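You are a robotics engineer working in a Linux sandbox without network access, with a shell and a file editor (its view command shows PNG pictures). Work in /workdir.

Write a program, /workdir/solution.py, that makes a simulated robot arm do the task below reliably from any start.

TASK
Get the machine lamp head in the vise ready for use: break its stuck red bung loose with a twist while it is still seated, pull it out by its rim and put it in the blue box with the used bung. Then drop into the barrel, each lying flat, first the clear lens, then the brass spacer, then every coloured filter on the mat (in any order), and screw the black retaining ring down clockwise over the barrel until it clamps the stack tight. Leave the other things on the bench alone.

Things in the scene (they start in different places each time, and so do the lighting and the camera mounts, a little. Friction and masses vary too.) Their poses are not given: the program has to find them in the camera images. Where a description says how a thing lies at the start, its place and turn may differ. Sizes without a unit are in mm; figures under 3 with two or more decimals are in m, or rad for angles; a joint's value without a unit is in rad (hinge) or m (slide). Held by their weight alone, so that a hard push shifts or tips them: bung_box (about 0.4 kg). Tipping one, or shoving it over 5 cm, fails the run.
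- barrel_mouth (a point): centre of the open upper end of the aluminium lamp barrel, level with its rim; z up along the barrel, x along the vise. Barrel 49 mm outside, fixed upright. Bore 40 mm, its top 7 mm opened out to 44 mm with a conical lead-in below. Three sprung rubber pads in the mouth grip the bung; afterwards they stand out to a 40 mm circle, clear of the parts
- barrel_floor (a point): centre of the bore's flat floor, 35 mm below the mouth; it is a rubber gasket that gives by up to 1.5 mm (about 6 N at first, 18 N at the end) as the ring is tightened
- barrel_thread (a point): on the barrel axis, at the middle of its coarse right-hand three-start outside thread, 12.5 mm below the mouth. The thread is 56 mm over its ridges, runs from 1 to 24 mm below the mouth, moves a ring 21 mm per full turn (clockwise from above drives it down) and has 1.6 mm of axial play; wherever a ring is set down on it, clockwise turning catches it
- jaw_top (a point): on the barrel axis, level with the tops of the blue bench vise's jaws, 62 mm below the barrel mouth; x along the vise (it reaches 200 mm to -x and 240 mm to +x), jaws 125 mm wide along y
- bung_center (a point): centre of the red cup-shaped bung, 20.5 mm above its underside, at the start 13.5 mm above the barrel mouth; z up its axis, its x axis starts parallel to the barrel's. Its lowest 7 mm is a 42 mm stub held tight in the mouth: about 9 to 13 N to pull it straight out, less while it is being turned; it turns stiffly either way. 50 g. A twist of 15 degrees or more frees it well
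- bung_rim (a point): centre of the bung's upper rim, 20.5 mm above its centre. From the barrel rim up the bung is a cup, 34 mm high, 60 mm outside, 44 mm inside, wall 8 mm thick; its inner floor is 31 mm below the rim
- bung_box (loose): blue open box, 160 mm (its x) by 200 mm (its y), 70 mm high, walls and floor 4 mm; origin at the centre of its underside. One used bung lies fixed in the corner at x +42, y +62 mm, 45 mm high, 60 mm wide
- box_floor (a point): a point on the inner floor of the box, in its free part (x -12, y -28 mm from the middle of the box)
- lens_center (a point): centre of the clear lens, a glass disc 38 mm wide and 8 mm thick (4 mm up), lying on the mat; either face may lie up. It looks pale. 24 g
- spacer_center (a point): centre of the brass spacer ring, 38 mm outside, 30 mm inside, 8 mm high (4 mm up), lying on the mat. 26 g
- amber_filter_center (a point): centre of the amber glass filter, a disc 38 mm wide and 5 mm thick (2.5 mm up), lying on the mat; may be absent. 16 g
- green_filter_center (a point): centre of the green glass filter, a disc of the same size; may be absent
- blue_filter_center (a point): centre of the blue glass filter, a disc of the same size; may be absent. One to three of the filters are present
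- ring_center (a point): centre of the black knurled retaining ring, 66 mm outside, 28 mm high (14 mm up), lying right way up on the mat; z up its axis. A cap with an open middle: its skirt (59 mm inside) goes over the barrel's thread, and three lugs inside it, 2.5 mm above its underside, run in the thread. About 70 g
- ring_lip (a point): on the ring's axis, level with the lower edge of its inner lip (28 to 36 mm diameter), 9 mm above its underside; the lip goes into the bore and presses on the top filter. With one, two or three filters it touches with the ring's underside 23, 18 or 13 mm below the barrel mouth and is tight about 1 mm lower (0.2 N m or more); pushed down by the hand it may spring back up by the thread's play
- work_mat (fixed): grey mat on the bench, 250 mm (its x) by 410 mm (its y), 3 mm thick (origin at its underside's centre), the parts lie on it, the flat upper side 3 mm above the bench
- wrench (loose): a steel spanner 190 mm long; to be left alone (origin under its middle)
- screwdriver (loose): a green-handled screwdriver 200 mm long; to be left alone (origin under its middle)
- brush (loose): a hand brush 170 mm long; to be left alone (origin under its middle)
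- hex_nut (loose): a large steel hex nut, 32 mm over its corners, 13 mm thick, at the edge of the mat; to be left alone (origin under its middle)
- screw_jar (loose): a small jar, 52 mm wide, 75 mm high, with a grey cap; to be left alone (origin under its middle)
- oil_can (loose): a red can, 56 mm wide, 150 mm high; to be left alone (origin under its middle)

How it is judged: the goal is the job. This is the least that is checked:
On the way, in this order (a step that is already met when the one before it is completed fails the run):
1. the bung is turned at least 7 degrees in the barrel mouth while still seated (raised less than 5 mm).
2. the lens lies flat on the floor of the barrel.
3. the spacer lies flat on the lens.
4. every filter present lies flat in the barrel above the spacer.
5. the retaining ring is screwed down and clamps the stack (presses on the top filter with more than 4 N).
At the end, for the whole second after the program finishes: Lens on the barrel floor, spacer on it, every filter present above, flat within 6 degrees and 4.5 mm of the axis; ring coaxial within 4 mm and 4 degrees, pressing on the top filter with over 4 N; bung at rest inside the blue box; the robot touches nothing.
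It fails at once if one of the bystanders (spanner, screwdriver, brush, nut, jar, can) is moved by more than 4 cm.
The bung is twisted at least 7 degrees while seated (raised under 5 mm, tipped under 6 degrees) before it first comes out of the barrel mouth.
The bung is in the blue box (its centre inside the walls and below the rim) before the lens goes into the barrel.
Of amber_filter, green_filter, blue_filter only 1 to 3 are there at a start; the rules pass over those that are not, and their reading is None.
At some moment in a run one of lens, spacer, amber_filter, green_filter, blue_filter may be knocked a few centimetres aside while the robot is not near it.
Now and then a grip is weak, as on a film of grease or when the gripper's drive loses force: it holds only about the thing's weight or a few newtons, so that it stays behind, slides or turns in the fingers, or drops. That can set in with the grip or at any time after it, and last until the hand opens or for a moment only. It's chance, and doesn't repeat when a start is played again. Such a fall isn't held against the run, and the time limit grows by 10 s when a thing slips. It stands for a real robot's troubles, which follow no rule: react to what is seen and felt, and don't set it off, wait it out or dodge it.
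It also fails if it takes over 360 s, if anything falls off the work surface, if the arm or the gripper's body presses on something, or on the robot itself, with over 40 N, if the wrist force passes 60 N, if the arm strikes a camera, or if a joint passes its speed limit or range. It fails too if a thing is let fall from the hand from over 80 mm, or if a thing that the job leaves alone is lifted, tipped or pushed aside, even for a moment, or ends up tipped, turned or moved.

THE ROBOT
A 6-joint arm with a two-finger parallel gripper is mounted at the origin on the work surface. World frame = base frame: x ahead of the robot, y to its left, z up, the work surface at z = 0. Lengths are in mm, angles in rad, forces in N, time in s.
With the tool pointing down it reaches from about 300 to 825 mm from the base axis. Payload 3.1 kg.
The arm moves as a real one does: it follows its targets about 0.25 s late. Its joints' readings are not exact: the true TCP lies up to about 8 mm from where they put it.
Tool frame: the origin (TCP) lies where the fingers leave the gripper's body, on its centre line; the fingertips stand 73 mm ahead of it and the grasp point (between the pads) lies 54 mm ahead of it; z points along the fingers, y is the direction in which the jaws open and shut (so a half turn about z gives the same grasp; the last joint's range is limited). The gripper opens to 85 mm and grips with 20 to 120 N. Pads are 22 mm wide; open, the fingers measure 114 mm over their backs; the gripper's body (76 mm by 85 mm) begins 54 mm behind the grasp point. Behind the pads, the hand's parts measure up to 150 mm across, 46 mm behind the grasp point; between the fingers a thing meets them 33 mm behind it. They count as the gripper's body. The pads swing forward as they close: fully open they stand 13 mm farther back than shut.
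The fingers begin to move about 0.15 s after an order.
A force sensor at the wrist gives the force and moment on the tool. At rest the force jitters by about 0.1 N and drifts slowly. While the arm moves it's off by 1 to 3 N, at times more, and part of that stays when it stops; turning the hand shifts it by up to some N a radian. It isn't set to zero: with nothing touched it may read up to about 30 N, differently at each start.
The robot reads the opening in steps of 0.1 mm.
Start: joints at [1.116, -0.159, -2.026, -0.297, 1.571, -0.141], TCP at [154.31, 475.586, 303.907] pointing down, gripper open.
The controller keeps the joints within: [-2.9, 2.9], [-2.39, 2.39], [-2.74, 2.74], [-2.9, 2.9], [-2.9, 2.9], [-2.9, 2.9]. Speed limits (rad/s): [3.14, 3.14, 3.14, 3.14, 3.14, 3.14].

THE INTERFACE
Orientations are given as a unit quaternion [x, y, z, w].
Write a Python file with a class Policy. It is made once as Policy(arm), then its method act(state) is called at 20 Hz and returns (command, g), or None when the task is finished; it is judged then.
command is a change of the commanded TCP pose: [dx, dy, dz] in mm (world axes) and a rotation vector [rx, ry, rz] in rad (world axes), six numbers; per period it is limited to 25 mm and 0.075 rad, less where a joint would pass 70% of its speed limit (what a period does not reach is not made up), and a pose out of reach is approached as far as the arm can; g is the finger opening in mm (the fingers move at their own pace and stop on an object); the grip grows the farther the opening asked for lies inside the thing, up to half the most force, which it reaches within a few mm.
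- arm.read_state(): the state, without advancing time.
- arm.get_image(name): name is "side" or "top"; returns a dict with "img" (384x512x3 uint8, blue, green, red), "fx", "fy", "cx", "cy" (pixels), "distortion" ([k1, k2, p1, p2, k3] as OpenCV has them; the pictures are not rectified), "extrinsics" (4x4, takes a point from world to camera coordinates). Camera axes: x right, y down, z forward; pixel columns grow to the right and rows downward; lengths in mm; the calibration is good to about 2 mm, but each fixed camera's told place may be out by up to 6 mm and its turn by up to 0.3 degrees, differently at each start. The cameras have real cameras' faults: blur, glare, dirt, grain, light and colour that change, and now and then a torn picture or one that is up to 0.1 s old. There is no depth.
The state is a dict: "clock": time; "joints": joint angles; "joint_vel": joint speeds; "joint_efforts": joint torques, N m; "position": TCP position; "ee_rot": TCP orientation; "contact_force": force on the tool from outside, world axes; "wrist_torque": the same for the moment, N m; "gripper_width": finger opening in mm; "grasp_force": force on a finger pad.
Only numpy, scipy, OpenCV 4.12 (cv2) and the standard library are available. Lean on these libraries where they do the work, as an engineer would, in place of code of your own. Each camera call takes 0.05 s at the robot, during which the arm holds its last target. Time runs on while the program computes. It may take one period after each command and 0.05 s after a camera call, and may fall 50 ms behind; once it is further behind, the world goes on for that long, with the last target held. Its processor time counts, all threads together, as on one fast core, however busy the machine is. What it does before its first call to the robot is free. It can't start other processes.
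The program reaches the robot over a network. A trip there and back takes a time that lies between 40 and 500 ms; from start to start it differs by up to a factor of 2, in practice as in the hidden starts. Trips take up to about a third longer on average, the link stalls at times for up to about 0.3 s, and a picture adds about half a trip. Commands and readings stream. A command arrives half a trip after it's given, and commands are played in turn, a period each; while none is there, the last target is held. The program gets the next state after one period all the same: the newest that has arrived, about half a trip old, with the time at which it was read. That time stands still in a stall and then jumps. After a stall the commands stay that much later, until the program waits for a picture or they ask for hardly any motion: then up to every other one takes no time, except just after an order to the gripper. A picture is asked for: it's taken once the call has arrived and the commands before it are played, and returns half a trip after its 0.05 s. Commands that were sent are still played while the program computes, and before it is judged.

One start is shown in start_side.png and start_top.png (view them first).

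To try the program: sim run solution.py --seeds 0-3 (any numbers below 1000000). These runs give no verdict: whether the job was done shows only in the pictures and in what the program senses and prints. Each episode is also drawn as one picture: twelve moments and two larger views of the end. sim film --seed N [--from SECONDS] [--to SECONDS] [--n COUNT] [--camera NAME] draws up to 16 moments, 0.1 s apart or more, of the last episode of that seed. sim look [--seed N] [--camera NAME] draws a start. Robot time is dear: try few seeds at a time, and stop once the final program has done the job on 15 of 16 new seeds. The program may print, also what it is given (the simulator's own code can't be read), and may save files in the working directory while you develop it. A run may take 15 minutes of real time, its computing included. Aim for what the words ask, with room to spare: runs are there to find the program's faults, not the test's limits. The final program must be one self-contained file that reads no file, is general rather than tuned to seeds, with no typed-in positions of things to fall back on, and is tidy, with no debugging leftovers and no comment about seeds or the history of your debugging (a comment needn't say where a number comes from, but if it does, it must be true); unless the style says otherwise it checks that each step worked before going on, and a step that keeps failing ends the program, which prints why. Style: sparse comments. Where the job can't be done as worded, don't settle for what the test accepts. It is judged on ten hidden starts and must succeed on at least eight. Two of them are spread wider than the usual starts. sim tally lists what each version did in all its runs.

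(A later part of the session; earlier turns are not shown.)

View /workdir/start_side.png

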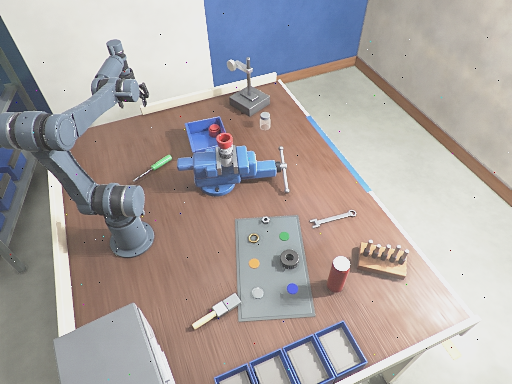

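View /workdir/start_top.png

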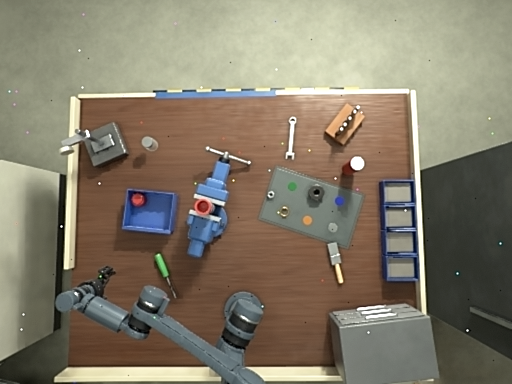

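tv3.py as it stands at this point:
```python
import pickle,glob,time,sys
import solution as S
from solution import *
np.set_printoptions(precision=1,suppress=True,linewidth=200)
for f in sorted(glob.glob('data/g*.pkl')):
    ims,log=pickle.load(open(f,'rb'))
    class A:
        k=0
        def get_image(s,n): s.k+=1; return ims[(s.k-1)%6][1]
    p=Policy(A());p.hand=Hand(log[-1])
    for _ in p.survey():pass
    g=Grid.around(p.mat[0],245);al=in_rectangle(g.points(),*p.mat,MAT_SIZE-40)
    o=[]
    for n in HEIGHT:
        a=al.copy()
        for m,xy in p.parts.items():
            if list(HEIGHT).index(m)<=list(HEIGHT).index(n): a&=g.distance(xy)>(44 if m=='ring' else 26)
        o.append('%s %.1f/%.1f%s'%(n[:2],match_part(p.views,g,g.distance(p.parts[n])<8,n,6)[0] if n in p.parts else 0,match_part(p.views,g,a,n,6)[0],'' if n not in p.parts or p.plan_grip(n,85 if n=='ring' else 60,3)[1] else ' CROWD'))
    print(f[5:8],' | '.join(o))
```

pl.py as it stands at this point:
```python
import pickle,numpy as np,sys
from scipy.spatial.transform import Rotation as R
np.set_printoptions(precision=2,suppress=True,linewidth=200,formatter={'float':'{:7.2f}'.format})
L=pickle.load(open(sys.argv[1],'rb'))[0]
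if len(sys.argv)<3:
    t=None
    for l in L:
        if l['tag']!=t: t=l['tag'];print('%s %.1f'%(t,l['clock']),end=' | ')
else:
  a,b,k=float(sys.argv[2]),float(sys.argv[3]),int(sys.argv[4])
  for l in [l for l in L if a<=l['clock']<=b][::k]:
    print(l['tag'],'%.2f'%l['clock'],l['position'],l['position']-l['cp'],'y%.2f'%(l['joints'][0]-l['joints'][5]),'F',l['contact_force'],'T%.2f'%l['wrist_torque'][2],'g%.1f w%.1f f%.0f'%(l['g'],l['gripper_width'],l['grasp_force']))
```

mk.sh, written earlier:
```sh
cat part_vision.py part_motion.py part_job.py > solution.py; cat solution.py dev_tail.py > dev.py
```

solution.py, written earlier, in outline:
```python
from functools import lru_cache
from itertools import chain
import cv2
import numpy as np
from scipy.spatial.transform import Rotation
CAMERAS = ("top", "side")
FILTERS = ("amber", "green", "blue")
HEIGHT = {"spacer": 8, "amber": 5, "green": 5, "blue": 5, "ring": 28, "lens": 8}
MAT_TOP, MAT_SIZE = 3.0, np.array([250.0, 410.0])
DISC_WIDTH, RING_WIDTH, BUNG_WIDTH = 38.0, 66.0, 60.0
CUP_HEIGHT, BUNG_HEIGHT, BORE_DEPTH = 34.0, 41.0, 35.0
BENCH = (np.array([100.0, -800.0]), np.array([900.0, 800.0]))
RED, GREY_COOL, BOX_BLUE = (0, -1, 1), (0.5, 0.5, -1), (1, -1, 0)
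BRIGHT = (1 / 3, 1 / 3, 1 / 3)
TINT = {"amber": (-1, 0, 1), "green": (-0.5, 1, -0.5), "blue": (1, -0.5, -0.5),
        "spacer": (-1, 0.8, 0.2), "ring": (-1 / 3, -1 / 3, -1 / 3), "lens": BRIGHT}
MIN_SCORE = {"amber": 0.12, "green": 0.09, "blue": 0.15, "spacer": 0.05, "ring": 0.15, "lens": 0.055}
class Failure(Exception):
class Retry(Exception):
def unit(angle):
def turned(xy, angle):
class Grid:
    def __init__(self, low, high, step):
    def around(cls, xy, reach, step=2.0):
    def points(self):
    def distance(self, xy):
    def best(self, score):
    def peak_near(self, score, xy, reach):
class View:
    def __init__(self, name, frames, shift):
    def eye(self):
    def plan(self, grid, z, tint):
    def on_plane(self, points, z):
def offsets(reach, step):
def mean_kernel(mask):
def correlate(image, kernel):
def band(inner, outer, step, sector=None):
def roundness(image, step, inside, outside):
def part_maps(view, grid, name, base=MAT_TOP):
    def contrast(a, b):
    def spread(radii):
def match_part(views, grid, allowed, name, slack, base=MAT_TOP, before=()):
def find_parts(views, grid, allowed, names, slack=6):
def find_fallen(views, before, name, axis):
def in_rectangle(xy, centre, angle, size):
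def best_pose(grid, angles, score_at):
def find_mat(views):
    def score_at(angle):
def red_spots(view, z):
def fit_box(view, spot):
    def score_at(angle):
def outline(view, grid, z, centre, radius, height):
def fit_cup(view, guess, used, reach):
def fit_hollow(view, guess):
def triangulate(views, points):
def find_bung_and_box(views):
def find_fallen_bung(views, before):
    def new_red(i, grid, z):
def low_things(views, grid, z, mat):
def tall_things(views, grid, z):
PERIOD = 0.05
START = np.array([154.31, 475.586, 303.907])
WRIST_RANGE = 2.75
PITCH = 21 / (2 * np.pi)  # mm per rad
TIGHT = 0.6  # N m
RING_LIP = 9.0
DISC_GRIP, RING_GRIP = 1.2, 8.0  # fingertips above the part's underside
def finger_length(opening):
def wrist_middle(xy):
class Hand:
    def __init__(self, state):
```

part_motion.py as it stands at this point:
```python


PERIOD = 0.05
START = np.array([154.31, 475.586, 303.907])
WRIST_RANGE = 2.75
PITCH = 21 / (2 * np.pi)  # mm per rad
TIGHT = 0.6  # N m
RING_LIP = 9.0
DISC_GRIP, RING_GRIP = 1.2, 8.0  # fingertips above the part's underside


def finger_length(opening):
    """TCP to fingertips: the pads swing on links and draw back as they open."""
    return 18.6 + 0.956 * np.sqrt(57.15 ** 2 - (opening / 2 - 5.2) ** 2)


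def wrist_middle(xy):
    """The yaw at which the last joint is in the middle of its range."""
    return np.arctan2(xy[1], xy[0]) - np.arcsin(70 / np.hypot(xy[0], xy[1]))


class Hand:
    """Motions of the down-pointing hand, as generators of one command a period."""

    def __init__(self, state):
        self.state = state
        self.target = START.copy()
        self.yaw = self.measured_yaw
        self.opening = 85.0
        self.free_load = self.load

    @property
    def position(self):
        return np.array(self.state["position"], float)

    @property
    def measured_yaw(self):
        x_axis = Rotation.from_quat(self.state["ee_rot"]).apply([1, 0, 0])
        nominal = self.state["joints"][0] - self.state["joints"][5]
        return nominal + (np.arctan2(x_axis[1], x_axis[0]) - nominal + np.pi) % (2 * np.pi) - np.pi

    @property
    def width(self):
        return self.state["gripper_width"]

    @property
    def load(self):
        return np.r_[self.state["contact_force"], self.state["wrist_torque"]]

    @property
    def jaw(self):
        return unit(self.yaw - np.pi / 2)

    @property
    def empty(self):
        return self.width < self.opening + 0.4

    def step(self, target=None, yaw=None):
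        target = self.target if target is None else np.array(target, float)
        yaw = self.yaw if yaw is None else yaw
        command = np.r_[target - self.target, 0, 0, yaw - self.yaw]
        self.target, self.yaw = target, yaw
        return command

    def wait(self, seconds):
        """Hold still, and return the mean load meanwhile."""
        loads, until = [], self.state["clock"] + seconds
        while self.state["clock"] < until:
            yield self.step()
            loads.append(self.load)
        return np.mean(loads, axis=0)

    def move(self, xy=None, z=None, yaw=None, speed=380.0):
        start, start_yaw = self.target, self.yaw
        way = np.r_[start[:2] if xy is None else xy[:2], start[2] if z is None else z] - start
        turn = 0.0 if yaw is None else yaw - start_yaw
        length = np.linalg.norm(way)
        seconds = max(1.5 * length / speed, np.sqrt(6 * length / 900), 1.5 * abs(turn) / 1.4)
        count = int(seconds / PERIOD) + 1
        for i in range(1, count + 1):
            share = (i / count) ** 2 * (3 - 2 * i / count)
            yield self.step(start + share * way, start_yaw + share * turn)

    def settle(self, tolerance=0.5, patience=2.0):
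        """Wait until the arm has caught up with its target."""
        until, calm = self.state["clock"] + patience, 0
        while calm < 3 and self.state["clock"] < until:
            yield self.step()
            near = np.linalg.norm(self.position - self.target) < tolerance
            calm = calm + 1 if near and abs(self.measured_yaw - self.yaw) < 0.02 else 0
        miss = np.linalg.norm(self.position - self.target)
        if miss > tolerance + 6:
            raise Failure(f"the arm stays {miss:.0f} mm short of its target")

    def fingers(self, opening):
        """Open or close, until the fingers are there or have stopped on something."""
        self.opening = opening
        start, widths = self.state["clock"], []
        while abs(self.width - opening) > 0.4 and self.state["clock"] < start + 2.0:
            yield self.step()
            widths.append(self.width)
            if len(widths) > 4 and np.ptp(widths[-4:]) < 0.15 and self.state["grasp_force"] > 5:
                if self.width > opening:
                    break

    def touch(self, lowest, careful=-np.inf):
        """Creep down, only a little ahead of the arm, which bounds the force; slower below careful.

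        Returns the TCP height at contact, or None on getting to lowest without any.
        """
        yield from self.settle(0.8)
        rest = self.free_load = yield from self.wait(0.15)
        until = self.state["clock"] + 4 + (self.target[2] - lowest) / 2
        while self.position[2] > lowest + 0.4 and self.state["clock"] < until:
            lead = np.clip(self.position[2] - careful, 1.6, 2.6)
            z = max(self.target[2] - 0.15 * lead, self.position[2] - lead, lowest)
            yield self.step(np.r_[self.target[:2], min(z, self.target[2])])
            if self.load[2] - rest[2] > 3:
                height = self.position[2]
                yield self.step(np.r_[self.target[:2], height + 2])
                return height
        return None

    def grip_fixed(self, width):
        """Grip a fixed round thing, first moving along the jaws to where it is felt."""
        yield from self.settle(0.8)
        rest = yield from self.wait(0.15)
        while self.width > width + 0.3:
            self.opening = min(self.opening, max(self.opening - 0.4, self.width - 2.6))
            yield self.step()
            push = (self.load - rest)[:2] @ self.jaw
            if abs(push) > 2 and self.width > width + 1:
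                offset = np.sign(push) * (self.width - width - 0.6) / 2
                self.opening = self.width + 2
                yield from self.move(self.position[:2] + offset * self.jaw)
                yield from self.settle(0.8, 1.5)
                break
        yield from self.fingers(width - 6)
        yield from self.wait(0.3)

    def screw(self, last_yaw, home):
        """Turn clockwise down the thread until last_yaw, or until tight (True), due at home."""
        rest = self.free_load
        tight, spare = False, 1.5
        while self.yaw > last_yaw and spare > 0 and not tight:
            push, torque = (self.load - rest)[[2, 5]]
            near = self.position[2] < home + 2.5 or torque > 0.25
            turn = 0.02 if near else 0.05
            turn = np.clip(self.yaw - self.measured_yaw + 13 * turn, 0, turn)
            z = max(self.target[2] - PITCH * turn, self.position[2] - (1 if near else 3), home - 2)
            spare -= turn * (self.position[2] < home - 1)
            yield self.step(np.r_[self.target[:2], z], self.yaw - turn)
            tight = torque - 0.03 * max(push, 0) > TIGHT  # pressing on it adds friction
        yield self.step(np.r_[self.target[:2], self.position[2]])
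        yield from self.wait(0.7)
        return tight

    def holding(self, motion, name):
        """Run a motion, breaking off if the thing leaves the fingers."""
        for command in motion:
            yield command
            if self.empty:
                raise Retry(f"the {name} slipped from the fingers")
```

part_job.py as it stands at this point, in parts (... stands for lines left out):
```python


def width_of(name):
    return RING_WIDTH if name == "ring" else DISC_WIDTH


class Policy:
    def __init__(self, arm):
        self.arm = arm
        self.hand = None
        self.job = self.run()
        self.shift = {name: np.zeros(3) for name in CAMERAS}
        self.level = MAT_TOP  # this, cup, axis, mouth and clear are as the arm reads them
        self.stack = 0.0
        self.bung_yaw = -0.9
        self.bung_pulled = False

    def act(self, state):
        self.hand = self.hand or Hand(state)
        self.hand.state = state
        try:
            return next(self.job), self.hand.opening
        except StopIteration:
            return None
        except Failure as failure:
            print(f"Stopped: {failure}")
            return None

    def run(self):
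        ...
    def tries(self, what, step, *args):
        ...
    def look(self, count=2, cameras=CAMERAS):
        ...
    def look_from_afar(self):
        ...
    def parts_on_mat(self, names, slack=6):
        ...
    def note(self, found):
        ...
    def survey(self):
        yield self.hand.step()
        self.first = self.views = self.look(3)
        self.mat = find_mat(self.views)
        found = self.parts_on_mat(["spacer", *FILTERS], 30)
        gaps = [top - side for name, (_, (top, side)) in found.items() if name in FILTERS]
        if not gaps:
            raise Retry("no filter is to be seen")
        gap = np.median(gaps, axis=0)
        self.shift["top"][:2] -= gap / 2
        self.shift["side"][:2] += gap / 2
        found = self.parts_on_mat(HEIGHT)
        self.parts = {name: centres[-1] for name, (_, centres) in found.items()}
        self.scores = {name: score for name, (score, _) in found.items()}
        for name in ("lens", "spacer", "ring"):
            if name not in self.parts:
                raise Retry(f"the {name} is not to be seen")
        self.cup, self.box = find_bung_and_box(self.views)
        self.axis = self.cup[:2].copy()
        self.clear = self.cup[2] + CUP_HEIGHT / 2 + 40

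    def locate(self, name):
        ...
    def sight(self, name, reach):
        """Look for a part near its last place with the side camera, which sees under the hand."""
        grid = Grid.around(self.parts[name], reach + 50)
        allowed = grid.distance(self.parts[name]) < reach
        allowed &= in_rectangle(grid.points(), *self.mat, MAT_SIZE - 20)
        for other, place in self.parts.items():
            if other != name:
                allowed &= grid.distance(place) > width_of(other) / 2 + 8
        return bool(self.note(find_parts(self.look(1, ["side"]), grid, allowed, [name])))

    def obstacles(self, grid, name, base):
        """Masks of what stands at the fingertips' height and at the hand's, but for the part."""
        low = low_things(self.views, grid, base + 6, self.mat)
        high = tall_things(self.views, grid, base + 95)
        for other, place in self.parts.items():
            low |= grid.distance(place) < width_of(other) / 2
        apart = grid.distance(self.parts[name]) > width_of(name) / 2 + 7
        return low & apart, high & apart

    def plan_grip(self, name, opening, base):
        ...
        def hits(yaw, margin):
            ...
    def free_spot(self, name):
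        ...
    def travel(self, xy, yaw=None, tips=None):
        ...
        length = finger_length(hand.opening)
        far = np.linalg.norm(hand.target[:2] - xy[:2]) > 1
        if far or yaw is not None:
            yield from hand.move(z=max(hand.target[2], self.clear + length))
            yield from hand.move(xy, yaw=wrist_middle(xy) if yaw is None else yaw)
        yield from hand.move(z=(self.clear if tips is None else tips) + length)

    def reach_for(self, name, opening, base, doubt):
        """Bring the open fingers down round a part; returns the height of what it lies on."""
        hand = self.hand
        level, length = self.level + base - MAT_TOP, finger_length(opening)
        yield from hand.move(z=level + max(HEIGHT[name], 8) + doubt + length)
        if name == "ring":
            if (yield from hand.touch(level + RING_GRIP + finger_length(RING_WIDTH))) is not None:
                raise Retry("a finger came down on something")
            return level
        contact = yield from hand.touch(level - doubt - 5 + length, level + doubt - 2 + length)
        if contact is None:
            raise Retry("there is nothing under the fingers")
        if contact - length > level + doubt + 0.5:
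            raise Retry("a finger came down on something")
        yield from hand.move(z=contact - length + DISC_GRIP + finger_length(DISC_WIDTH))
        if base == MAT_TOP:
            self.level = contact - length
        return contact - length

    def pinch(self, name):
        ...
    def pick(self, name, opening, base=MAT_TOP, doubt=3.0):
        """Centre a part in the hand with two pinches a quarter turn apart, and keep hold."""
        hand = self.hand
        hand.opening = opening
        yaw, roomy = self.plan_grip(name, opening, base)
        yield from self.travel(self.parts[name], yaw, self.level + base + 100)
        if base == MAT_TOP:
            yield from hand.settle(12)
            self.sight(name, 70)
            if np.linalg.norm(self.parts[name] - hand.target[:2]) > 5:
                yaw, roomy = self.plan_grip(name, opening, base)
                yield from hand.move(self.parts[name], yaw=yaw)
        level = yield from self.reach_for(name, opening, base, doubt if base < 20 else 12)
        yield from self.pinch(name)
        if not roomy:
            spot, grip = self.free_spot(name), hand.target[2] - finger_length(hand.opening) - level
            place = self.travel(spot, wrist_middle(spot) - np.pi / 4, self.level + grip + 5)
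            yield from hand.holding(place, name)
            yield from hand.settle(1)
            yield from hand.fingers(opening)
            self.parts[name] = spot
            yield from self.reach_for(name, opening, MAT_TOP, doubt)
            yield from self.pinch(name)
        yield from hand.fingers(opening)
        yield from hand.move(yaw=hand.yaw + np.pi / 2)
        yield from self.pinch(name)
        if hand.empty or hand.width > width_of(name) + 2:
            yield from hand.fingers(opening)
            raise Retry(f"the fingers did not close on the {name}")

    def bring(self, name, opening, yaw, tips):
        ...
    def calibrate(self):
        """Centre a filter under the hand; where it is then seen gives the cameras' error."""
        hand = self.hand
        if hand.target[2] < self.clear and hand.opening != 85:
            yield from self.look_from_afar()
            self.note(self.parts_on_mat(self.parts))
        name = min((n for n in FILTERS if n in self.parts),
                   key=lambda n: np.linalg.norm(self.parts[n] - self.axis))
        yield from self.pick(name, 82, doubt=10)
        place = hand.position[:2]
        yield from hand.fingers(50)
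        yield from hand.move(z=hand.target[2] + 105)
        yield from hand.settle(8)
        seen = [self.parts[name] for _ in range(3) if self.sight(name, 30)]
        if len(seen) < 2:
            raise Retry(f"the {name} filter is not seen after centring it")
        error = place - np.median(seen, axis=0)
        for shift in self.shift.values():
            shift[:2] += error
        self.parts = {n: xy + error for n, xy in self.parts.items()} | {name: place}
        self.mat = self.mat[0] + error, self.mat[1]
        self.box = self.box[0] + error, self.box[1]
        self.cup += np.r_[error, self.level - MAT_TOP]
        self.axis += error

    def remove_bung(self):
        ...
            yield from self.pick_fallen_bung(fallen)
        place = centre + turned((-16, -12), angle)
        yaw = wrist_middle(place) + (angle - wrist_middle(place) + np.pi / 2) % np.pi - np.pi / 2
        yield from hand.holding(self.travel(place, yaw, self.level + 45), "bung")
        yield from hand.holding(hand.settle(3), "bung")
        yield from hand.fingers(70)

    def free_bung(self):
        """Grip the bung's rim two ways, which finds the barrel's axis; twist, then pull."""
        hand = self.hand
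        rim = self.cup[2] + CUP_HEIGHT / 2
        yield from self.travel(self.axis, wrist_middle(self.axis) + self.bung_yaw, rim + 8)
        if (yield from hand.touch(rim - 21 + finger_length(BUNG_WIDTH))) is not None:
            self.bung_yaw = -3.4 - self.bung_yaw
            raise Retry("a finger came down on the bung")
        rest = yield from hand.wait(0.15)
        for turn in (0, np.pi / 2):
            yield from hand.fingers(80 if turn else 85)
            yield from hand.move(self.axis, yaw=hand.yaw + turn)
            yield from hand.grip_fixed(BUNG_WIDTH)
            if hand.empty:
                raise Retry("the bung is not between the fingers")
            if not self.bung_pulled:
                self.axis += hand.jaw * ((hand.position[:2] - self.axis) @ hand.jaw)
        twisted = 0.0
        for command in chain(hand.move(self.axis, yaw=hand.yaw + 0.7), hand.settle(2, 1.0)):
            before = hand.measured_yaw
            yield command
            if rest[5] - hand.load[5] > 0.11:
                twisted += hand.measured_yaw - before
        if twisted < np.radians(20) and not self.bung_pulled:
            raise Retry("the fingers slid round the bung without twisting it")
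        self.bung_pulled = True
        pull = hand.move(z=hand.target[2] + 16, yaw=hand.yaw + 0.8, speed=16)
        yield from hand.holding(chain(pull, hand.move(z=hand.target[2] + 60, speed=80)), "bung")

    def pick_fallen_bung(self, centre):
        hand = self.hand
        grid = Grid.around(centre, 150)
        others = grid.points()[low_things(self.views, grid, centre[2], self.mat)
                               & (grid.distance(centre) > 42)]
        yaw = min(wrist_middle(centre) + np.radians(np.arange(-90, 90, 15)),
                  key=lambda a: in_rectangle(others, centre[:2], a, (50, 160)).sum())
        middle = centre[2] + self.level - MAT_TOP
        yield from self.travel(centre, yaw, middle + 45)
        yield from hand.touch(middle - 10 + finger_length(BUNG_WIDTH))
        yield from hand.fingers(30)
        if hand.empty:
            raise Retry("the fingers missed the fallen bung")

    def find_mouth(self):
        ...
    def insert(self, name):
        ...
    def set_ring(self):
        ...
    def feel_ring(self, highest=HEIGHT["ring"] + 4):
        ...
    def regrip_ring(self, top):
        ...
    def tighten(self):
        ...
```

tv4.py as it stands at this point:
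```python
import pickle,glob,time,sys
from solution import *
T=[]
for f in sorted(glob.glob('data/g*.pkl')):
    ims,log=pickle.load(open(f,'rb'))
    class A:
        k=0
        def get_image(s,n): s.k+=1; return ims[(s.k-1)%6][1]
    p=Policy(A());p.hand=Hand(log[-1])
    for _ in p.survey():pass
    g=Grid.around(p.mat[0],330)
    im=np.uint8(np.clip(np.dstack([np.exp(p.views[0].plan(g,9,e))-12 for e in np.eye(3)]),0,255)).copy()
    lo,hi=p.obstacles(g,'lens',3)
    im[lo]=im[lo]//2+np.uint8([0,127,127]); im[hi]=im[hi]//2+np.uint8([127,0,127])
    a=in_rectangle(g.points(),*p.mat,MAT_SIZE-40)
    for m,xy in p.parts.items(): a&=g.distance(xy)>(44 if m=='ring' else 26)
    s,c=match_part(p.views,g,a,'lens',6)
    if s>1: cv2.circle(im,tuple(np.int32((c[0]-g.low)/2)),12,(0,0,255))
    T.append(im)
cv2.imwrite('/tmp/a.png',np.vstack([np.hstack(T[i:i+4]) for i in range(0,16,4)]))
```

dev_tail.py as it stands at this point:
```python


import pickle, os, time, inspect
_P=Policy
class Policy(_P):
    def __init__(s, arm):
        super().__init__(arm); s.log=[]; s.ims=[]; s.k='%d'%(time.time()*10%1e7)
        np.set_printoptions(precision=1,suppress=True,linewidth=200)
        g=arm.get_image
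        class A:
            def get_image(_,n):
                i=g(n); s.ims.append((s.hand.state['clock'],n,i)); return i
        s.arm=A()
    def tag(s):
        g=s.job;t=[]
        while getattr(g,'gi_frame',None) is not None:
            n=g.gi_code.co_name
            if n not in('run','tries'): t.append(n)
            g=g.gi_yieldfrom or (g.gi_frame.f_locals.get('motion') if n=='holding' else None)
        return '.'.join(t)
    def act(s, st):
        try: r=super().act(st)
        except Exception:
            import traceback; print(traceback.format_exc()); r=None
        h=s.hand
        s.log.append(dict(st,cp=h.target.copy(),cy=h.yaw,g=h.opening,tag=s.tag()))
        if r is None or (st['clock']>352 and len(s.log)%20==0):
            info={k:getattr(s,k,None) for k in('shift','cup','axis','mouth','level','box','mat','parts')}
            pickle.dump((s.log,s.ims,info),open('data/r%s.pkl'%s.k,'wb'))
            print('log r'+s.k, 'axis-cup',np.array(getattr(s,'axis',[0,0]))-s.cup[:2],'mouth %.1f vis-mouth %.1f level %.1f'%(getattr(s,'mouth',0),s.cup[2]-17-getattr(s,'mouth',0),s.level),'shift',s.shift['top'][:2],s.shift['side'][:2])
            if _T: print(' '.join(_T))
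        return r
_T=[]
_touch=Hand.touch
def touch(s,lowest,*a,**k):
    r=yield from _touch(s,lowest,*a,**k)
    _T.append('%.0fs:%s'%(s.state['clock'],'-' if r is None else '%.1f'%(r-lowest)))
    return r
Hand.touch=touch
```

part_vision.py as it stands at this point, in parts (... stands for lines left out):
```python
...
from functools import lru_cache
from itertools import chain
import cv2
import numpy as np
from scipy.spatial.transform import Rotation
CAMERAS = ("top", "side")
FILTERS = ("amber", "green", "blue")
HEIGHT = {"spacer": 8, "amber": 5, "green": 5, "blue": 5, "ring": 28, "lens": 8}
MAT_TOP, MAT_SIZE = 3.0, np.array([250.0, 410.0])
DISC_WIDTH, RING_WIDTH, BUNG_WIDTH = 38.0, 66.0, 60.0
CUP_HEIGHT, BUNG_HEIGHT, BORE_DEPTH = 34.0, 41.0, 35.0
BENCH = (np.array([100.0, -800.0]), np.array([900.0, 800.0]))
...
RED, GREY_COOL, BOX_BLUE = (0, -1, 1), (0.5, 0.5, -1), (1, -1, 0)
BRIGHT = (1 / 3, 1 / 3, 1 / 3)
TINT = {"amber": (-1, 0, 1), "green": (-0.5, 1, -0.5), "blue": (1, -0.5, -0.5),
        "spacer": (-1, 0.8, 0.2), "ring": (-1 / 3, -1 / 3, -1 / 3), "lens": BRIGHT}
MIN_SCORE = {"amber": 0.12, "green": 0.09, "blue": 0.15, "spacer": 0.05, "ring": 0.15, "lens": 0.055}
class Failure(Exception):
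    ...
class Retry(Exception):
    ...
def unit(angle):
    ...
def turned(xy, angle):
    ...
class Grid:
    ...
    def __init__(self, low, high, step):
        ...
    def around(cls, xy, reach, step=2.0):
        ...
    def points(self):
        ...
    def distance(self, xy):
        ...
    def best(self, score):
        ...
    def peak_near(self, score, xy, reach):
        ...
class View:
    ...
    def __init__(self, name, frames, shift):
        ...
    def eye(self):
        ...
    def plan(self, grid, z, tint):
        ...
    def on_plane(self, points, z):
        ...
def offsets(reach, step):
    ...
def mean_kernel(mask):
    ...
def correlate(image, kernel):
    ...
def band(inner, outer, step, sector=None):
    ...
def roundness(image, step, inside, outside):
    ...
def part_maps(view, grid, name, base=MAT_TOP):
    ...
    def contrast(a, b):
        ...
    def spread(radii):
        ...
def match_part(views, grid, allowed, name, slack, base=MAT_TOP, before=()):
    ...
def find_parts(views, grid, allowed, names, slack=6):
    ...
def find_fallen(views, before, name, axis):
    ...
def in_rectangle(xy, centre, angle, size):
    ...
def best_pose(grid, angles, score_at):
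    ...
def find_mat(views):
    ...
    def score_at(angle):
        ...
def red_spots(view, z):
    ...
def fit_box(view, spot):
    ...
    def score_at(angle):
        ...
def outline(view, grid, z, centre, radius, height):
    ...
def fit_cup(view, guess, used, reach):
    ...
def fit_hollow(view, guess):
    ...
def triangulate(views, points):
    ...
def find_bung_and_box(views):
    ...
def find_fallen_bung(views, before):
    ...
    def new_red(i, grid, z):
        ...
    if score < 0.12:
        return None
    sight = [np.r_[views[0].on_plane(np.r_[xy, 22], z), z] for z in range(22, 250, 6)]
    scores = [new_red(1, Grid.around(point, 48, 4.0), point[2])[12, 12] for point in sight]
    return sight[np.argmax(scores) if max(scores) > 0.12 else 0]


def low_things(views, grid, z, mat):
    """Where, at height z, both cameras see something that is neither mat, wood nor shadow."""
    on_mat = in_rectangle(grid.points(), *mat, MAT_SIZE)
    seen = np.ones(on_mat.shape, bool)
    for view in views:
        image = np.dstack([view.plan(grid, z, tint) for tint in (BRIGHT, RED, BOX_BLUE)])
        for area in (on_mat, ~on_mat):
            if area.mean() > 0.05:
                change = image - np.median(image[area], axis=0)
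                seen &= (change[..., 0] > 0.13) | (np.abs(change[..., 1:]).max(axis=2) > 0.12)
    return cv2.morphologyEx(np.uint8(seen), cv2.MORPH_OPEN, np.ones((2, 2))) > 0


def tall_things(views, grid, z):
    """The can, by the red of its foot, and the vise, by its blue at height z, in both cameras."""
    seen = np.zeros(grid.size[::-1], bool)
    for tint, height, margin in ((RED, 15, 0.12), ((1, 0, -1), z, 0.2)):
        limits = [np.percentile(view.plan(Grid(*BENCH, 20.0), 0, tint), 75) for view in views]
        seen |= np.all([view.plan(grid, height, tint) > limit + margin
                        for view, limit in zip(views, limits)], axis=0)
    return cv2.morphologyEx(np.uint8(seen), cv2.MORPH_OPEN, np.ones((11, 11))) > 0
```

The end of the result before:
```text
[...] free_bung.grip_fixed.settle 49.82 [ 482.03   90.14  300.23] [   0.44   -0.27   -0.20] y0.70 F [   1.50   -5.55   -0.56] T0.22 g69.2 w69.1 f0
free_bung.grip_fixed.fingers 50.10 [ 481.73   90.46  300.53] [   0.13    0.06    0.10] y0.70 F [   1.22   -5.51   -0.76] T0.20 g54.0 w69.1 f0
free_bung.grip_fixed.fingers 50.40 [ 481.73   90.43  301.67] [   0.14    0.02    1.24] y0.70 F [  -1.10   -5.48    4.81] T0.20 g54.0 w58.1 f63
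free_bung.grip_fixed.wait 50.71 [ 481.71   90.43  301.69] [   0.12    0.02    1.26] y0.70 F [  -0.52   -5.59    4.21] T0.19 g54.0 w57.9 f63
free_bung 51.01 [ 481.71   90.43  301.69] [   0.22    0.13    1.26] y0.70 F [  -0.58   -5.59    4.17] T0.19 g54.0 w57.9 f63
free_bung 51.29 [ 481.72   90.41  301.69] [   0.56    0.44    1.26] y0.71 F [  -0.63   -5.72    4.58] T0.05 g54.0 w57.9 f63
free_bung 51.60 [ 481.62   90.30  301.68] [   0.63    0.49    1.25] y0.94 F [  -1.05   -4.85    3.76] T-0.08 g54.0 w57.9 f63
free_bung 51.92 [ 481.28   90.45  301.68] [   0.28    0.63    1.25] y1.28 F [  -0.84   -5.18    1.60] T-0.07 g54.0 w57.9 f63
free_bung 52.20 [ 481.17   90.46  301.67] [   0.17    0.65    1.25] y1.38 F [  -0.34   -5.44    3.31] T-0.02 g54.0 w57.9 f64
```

```bash
cd /workdir; python3 - <<'E'
import pickle,numpy as np
for f in('r2256339','r2248931'):
    L=pickle.load(open('data/%s.pkl'%f,'rb'))[0]
    A=np.array([[l['joints'][0]-l['joints'][5],l['joints'][5],l['wrist_torque'][2],l['contact_force'][2],l['joint_efforts'][5],l['joint_vel'][5]] for l in L if l['grasp_force']<.5 and 'touch' not in l['tag']])
    for k in (0,1):
      print(f,['yaw','q6'][k])
      for a in np.arange(-3,3,.5):
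        m=(A[:,k]>=a)&(A[:,k]<a+.5)
        if m.sum()>3: print('  %.1f T %.2f+-%.2f Fz %.1f'%(a+.25,np.median(A[m,2]),A[m,2].std(),np.median(A[m,3])),end=';')
      print()
    m=abs(A[:,5])>.2; print('eff',np.mean(A[m,4]*np.sign(A[m,5])),np.std(A[m,4]*np.sign(A[m,5])))
for l in L:
    if 218.5<l['clock']<223.6 and int(l['clock']*20)%4==0: print('%.1f v%.2f eff %.2f T %.2f'%(l['clock'],l['joint_vel'][5],l['joint_efforts'][5],l['wrist_torque'][2]))
E
```

```text
r2256339 yaw
  -1.2 T -0.21+-0.02 Fz -1.1;  -0.8 T -0.12+-0.02 Fz -1.0;  -0.2 T 0.01+-0.03 Fz -1.1;  0.2 T 0.13+-0.02 Fz -1.2;  0.8 T 0.20+-0.01 Fz -1.1;  1.2 T 0.22+-0.01 Fz -1.1;
r2256339 q6
  -1.2 T 0.22+-0.01 Fz -1.1;  -0.8 T 0.20+-0.03 Fz -1.1;  -0.2 T 0.15+-0.06 Fz -1.1;  0.2 T 0.02+-0.08 Fz -1.2;  0.8 T -0.13+-0.03 Fz -1.0;
eff 0.967325074621192 0.03289523560523226
r2248931 yaw
  -2.8 T 0.01+-0.01 Fz -6.7;  -2.2 T 0.02+-0.01 Fz -6.7;  -1.8 T 0.02+-0.01 Fz -6.5;  -1.2 T 0.02+-0.01 Fz -6.6;  -0.8 T 0.01+-0.01 Fz -6.5;  -0.2 T 0.01+-0.01 Fz -6.6;  0.2 T -0.01+-0.01 Fz -6.7;  0.8 T -0.02+-0.01 Fz -6.6;  1.2 T -0.02+-0.01 Fz -6.6;
r2248931 q6
  -1.8 T -0.02+-0.01 Fz -6.6;  -1.2 T -0.01+-0.01 Fz -6.2;  -0.8 T -0.01+-0.01 Fz -6.6;  -0.2 T -0.01+-0.01 Fz -6.7;  0.2 T -0.00+-0.01 Fz -6.8;  0.8 T 0.02+-0.01 Fz -6.6;  1.2 T 0.01+-0.01 Fz -6.5;  1.8 T 0.02+-0.01 Fz -6.7;  2.2 T 0.01+-0.01 Fz -6.7;
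eff 0.9529121134896321 0.0322812178918811
218.6 v0.00 eff -0.88 T -0.01
218.8 v0.00 eff 1.17 T -0.03
219.0 v0.66 eff 1.06 T 0.09
219.2 v0.83 eff 1.07 T 0.09
219.4 v0.88 eff 0.99 T 0.02
219.6 v0.90 eff 0.98 T -0.00
219.8 v0.90 eff 0.98 T -0.02
220.0 v0.90 eff 0.96 T -0.01
220.2 v0.90 eff 0.97 T -0.02
220.4 v0.90 eff 0.95 T -0.04
220.6 v0.90 eff 0.95 T -0.02
220.8 v0.90 eff 0.98 T -0.02
221.0 v0.90 eff 0.96 T -0.02
221.2 v0.90 eff 0.96 T -0.01
221.4 v0.90 eff 1.00 T -0.02
221.6 v0.89 eff 1.03 T 0.03
221.8 v0.89 eff 1.15 T 0.12
222.0 v0.89 eff 1.27 T 0.23
222.2 v0.86 eff 1.88 T 0.77
222.4 v0.85 eff 1.48 T 0.48
222.6 v0.40 eff 2.39 T 1.26
222.8 v-0.48 eff -1.11 T -0.31
223.0 v-0.79 eff -1.70 T -0.67
223.0 v-0.69 eff -1.86 T -0.83
223.2 v-0.28 eff -1.26 T -0.34
223.4 v-0.06 eff -1.00 T -0.11
```

```bash
cd /workdir; python3 - <<'E'
s=open('part_motion.py').read()
s=s.replace('''        self.free_load = self.load

''','''        self.free_force = self.force
        self.free_efforts = []

    def update(self, state):
        self.state = state
        if abs(state["joint_vel"][5]) > 0.3 and state["grasp_force"] < 1:
            self.free_efforts.append(abs(state["joint_efforts"][5]))

''')
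s=s.replace('''    def load(self):
        return np.r_[self.state["contact_force"], self.state["wrist_torque"]]
''','''    def force(self):
        return np.array(self.state["contact_force"], float)
''')
s=s.replace('''    def step(self''','''    def drag(self, sense):
        """Torque against a turn (+1 anticlockwise), from the last joint's effort less its friction.

        The wrist sensor's moment is no use here: its zero shifts as the hand turns.
        """
        return -sense * self.state["joint_efforts"][5] - np.median(self.free_efforts)

    def step(self''')
s=s.replace("mean load","mean force").replace("loads","forces").replace("self.load","self.force").replace("free_load","free_force")
s=s.replace('''        rest = self.free_force
        tight, spare''','''        tight, spare''').replace("push, torque = (self.force - rest)[[2, 5]]","push, torque = self.force[2] - self.free_force[2], self.drag(-1)").replace("torque > 0.25","torque > 0.3")
s=s.replace('''    def screw(''','''    def twist(self, angle):
        """Turn the hand; returns how far it turned against a resistance."""
        resisted = 0.0
        for command in chain(self.move(yaw=self.yaw + angle), self.settle(2, 1.0)):
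            before = self.measured_yaw
            yield command
            if self.drag(np.sign(angle)) > 0.11:
                resisted += abs(self.measured_yaw - before)
        return resisted

    def screw(''')
open('part_motion.py','w').write(s)
s=open('part_job.py').read()
s=s.replace("self.hand.state = state","self.hand.update(state)")
a=s.index('    def free_bung');b=s.index('    def pick_fallen_bung')
s=s[:a]+'''    def free_bung(self):
        """Grip the bung's rim two ways, which finds the barrel's axis; twist, then pull."""
        hand = self.hand
        rim = self.cup[2] + CUP_HEIGHT / 2
        yield from self.travel(self.axis, wrist_middle(self.axis) + self.bung_yaw, rim + 5)
        if (yield from hand.touch(rim - 23 + finger_length(BUNG_WIDTH))) is not None:
            self.bung_yaw = -self.bung_yaw
            raise Retry("a finger came down on the bung")
        yield from self.grip_bung(80)
        yield from hand.fingers(80)
        yield from hand.move(self.axis, yaw=hand.yaw + np.pi / 2)
        yield from self.grip_bung(76)
        if (yield from hand.twist(-np.pi / 2)) < np.radians(25) and not self.bung_pulled:
            raise Retry("the fingers slid round the bung without twisting it")
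        yield from hand.fingers(BUNG_WIDTH + 4)
        yield from hand.move(self.axis)
        yield from self.grip_bung(BUNG_WIDTH + 4)
        self.bung_pulled = True
        pull = hand.move(z=hand.target[2] + 16, yaw=hand.yaw - 0.8, speed=16)
        yield from hand.holding(chain(pull, hand.move(z=hand.target[2] + 60, speed=80)), "bung")

    def grip_bung(self, opening):
        hand = self.hand
        hand.opening = opening
        yield from hand.grip_fixed(BUNG_WIDTH)
        if hand.empty:
            raise Retry("the bung is not between the fingers")
        if not self.bung_pulled:
            self.axis += hand.jaw * ((hand.position[:2] - self.axis) @ hand.jaw)

'''+s[b:]
s=s.replace("self.bung_yaw = -0.9","self.bung_yaw = -np.pi / 4")
open('part_job.py','w').write(s)
s=open('part_motion.py').read()
s=s.replace('''        yield from self.settle(0.8)
        rest = yield from self.wait(0.15)
        while self.width > width''','''        yield from self.settle(0.8)
        yield from self.fingers(self.opening)
        rest = yield from self.wait(0.15)
        while self.width > width''')
open('part_motion.py','w').write(s)
E
sh mk.sh; sim run dev.py --seeds 3-5
```

```text
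seed 3: ran (211.92 s, 5.06 s of it while the program computed)
  peaks (forces smoothed over 0.04 s; joint_speed as a share of its limit): {'wrist_N': 27.02, 'joint_speed': 0.44}
  printed:
    157 s, putting in the blue: a finger came down on something
    170 s, putting in the blue: a finger came down on something
    184 s, putting in the blue: a finger came down on something
    197 s, putting in the blue: a finger came down on something
    210 s, putting in the blue: a finger came down on something
    Stopped: putting in the blue keeps failing: a finger came down on something
    log r2258801 axis-cup [-3.  -2.4] mouth 210.0 vis-mouth 0.7 level 1.6 shift [-2.5 10.8] [-3. 11.]
    16s:13.7 34s:- 65s:17.3 77s:8.0 95s:3.2 105s:7.9 121s:- 132s:8.0 147s:3.1 157s:20.8 170s:20.8 184s:20.8 197s:20.8 210s:20.9
seed 4: ran (193.44 s, 3.5 s of it while the program computed)
  peaks (forces smoothed over 0.04 s; joint_speed as a share of its limit): {'wrist_N': 23.71, 'joint_speed': 0.44}
  printed:
    Done: the stack is in the barrel and the ring is tight.
    log r2258802 axis-cup [-5.3  1.5] mouth 210.1 vis-mouth 7.6 level 1.6 shift [6.7 5.7] [5. 6.]
    16s:13.6 33s:- 65s:10.4 76s:8.1 93s:3.3 103s:8.0 117s:- 127s:8.0 142s:3.2 153s:- 167s:6.6 191s:0.6
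seed 5: ran (225.04 s, 4.1 s of it while the program computed)
  peaks (forces smoothed over 0.04 s; joint_speed as a share of its limit): {'wrist_N': 31.77, 'joint_speed': 0.55}
  printed:
    Done: the stack is in the barrel and the ring is tight.
    log r2258802 axis-cup [-2.   4.3] mouth 210.0 vis-mouth 9.6 level 1.6 shift [0.5 3.1] [-0.2  2.1]
    17s:13.5 35s:- 72s:8.4 83s:8.1 102s:3.0 113s:8.0 130s:- 141s:8.0 156s:3.2 167s:8.0 181s:3.1 193s:- 208s:7.1 222s:5.0
seed 3 drawn, picture: /workdir/pics/film_27_3.png
seed 4 drawn, picture: /workdir/pics/film_27_4.png
seed 5 drawn, picture: /workdir/pics/film_27_5.png
3 run
```

```bash
cd /workdir; sed -i "s/s.k='%d'%(time.time()\*10%1e7)/s.k='%d'%(time.time()%1e5)+os.urandom(1).hex()/" dev_tail.py; cat > sh.py <<'E'
import pickle,sys
from solution import *
L,I,info=pickle.load(open('data/%s.pkl'%sys.argv[1],'rb'))
print(info)
ts=[float(x) for x in sys.argv[2:]]
T=[]
for t in ts:
  for c in CAMERAS:
    k=min([i for i in I if i[1]==c],key=lambda i:abs(i[0]-t))
    v=View(c,[k[2]],info['shift'][c]);g=Grid((200,-550),(800,600),1.6)
    im=np.uint8(np.clip(np.dstack([np.exp(v.plan(g,6,e))-12 for e in np.eye(3)]),0,255)).copy()
    cv2.putText(im,'%s %.0f'%(c,k[0]),(5,15),0,.5,(0,255,255))
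    for n,xy in info['parts'].items(): cv2.circle(im,tuple(np.int32((xy-g.low)/g.step)),17,(0,0,255))
    T.append(im)
cv2.imwrite('/tmp/a.png',np.hstack(T))
E
python3 sh.py r2258801 0 150
```

View /tmp/a.png

```text
{'shift': {'top': array([-2.48572614, 10.78509259,  0.        ]), 'side': array([-2.96072446, 11.03487595,  0.        ])}, 'cup': array([446.45307804, 216.66621053, 227.71761565]), 'axis': array([443.47519232, 214.21977513]), 'mouth': np.float64(210.02480224701588), 'level': np.float64(1.6248191883531433), 'box': (array([543.13703527, 420.62907483]), np.float64(0.0)), 'mat': (array([ 513.2767747 , -157.09001573]), np.float64(0.08726646259971647)), 'parts': {'blue': array([536.8670027 ,   9.54902673]), 'ring': array([ 477.94422834, -262.70915263])}}
```

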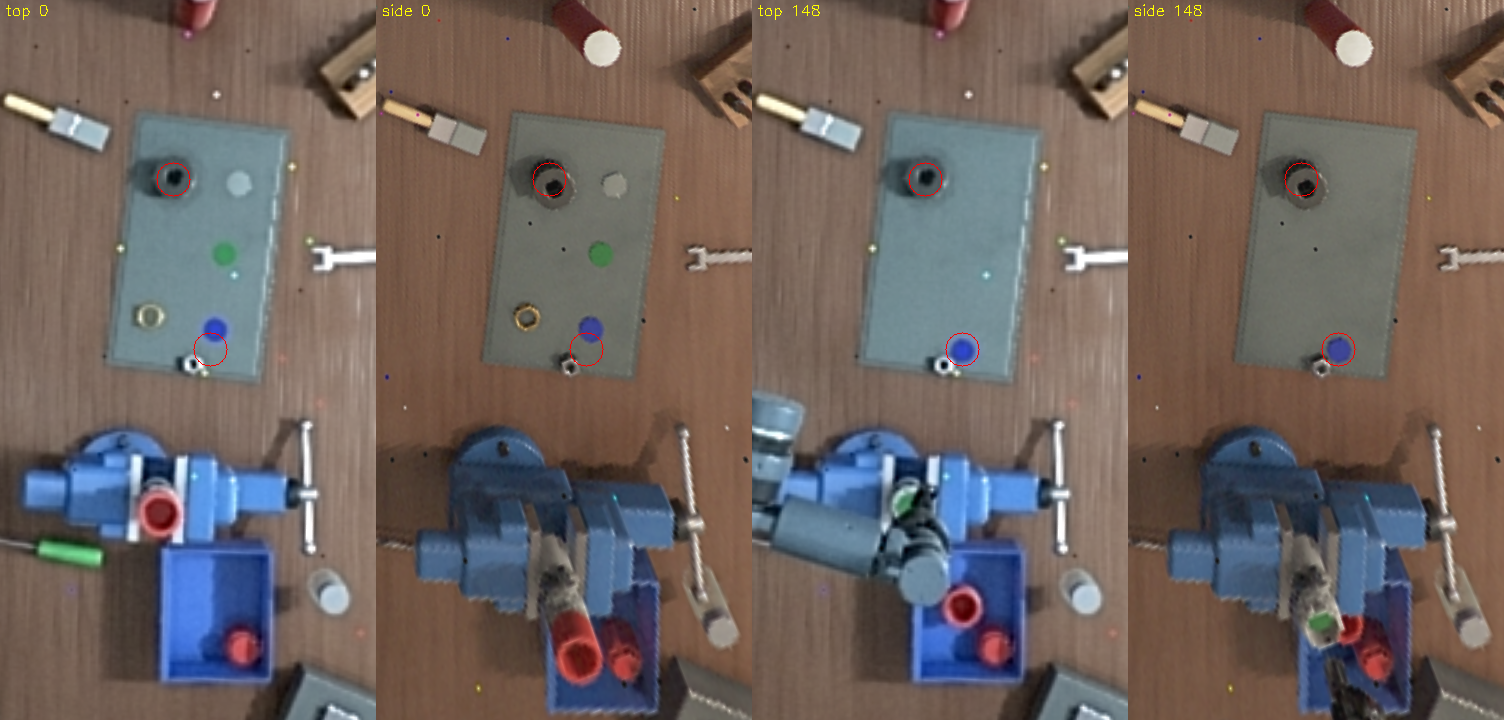

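```bash
cd /workdir; python3 - <<'E'
s=open('part_vision.py').read()
a=s.index('def low_things');b=s.index('def tall_things')
s=s[:a]+'''def find_nut(views, mat, parts):
    """The nut at the mat's edge, by the dark hole in its bright face."""
    grid = Grid.around(mat[0], 280)
    score = 0
    for view in views:
        image = view.plan(grid, MAT_TOP + 13, BRIGHT)
        hole = roundness(-image, grid.step, (0, 5), (9, 14))
        face = roundness(image, grid.step, (9, 14), (20, 27))
        score += cv2.dilate(np.minimum(hole, face + 0.1), np.ones((3, 3)))
    allowed = in_rectangle(grid.points(), *mat, MAT_SIZE + 30)
    for name, xy in parts.items():
        allowed &= grid.distance(xy) > width_of(name) / 2 + 10
    return grid.best(np.where(allowed, score, -1))[0]


def low_things(views, grid, z, mat):
    """Where, at height z, both cameras see something that is neither mat, wood nor shadow."""
    areas = (in_rectangle(grid.points(), *mat, MAT_SIZE + 30),
             ~in_rectangle(grid.points(), *mat, MAT_SIZE - 30))
    seen = np.ones(areas[0].shape, bool)
    for view in views:
        image = np.dstack([view.plan(grid, z, tint) for tint in (BRIGHT, RED, BOX_BLUE)])
        for area in areas:
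            if area.any():
                change = image - np.median(image[area], axis=0)
                seen &= ~area | (change[..., 0] > 0.13) | (np.abs(change[..., 1:]).max(2) > 0.12)
    return cv2.morphologyEx(np.uint8(seen), cv2.MORPH_OPEN, np.ones((2, 2))) > 0


'''+s[b:]
s=s.replace('''def unit(''','''def width_of(name):
    return RING_WIDTH if name == "ring" else DISC_WIDTH


def unit(''')
open('part_vision.py','w').write(s)
s=open('part_job.py').read()
s=s.replace('''def width_of(name):
    return RING_WIDTH if name == "ring" else DISC_WIDTH


''','')
s=s.replace('''        self.cup, self.box = find''','''        self.nut = find_nut(self.views, self.mat, self.parts)
        self.cup, self.box = find''')
s=s.replace('''        self.axis += error
''','''        self.axis += error
        self.nut += error
''')
s=s.replace('''        for other, place in self.parts.items():
            low |= grid.distance(place) < width_of(other) / 2
''','''        discs = [(xy, width_of(other) / 2) for other, xy in self.parts.items()]
        for xy, radius in discs + [(self.nut, 18)] + [(xy, 8) for xy in self.bumps]:
            low |= grid.distance(xy) < radius
''')
s=s.replace("        self.stack = 0.0\n","        self.stack = 0.0\n        self.bumps = []\n")
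a=s.index('    def reach_for');b=s.index('    def pinch')
s=s[:a]+'''    def reach_for(self, name, opening, base, doubt, above=8):
        """Bring the open fingers down round a part; returns the height of what it lies on."""
        hand = self.hand
        level, length = self.level + base - MAT_TOP, finger_length(opening)
        yield from hand.move(z=level + max(HEIGHT[name], above) + doubt + length)
        if name == "ring":
            contact = yield from hand.touch(level + RING_GRIP + finger_length(RING_WIDTH))
            if contact is None:
                return level
        else:
            contact = yield from hand.touch(level - doubt - 5 + length, level + doubt - 2 + length)
            if contact is None:
                raise Retry("there is nothing under the fingers")
            if contact - length < level + doubt + 0.5:
                yield from hand.move(z=contact - length + DISC_GRIP + finger_length(DISC_WIDTH))
                if base == MAT_TOP:
                    self.level = contact - length
                return contact - length
        self.bumps += [hand.target[:2] + side * (opening / 2 + 4) * hand.jaw for side in (1, -1)]
        raise Retry("a finger came down on something")

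'''+s[b:]
s=s.replace('''        level = yield from self.reach_for(name, opening, base, doubt if base < 20 else 12)
''','''        level = yield from self.reach_for(name, opening, base, doubt if base < 20 else 12,
                                          8 if roomy else 18)
''')
open('part_job.py','w').write(s)
E
sh mk.sh; sed -i "s/if s>1: cv2.circle(im,tuple(np.int32((c\[0\]-g.low)\/2)),12,(0,0,255))/cv2.circle(im,tuple(np.int32((p.nut-g.low)\/2)),12,(0,0,255))/" tv4.py; python3 tv3.py | grep -c CROWD; python3 tv4.py; python3 pl.py data/r2258802.pkl | tail -c 900
```

View /tmp/a.png

```text
0
each_for.touch.touch.settle 188.1 | set_ring.bring.pick.reach_for.touch.touch.wait 189.0 | set_ring.bring.pick.reach_for.touch.touch 189.2 | set_ring.bring.pick.pinch.settle 193.0 | set_ring.bring.pick.pinch.fingers 193.1 | set_ring.bring.pick.fingers 193.8 | set_ring.bring.pick.move 194.6 | set_ring.bring.pick.pinch.settle 196.3 | set_ring.bring.pick.pinch.fingers 196.9 | set_ring.bring.holding.travel.move 197.7 | set_ring.bring.holding.settle 202.4 | set_ring.touch.touch.settle 203.5 | set_ring.touch.touch.wait 203.7 | set_ring.touch.touch 203.8 | tighten.screw 208.2 | tighten.screw.wait 215.2 | tighten.feel_ring.fingers 215.9 | tighten.feel_ring.move 216.4 | tighten.feel_ring.settle 216.9 | tighten.feel_ring.fingers 217.5 | tighten.feel_ring.touch.touch.settle 218.3 | tighten.feel_ring.touch.touch.wait 218.5 | tighten.feel_ring.touch.touch 218.7 | move 221.9 | settle 222.7 |  223.5 |
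```

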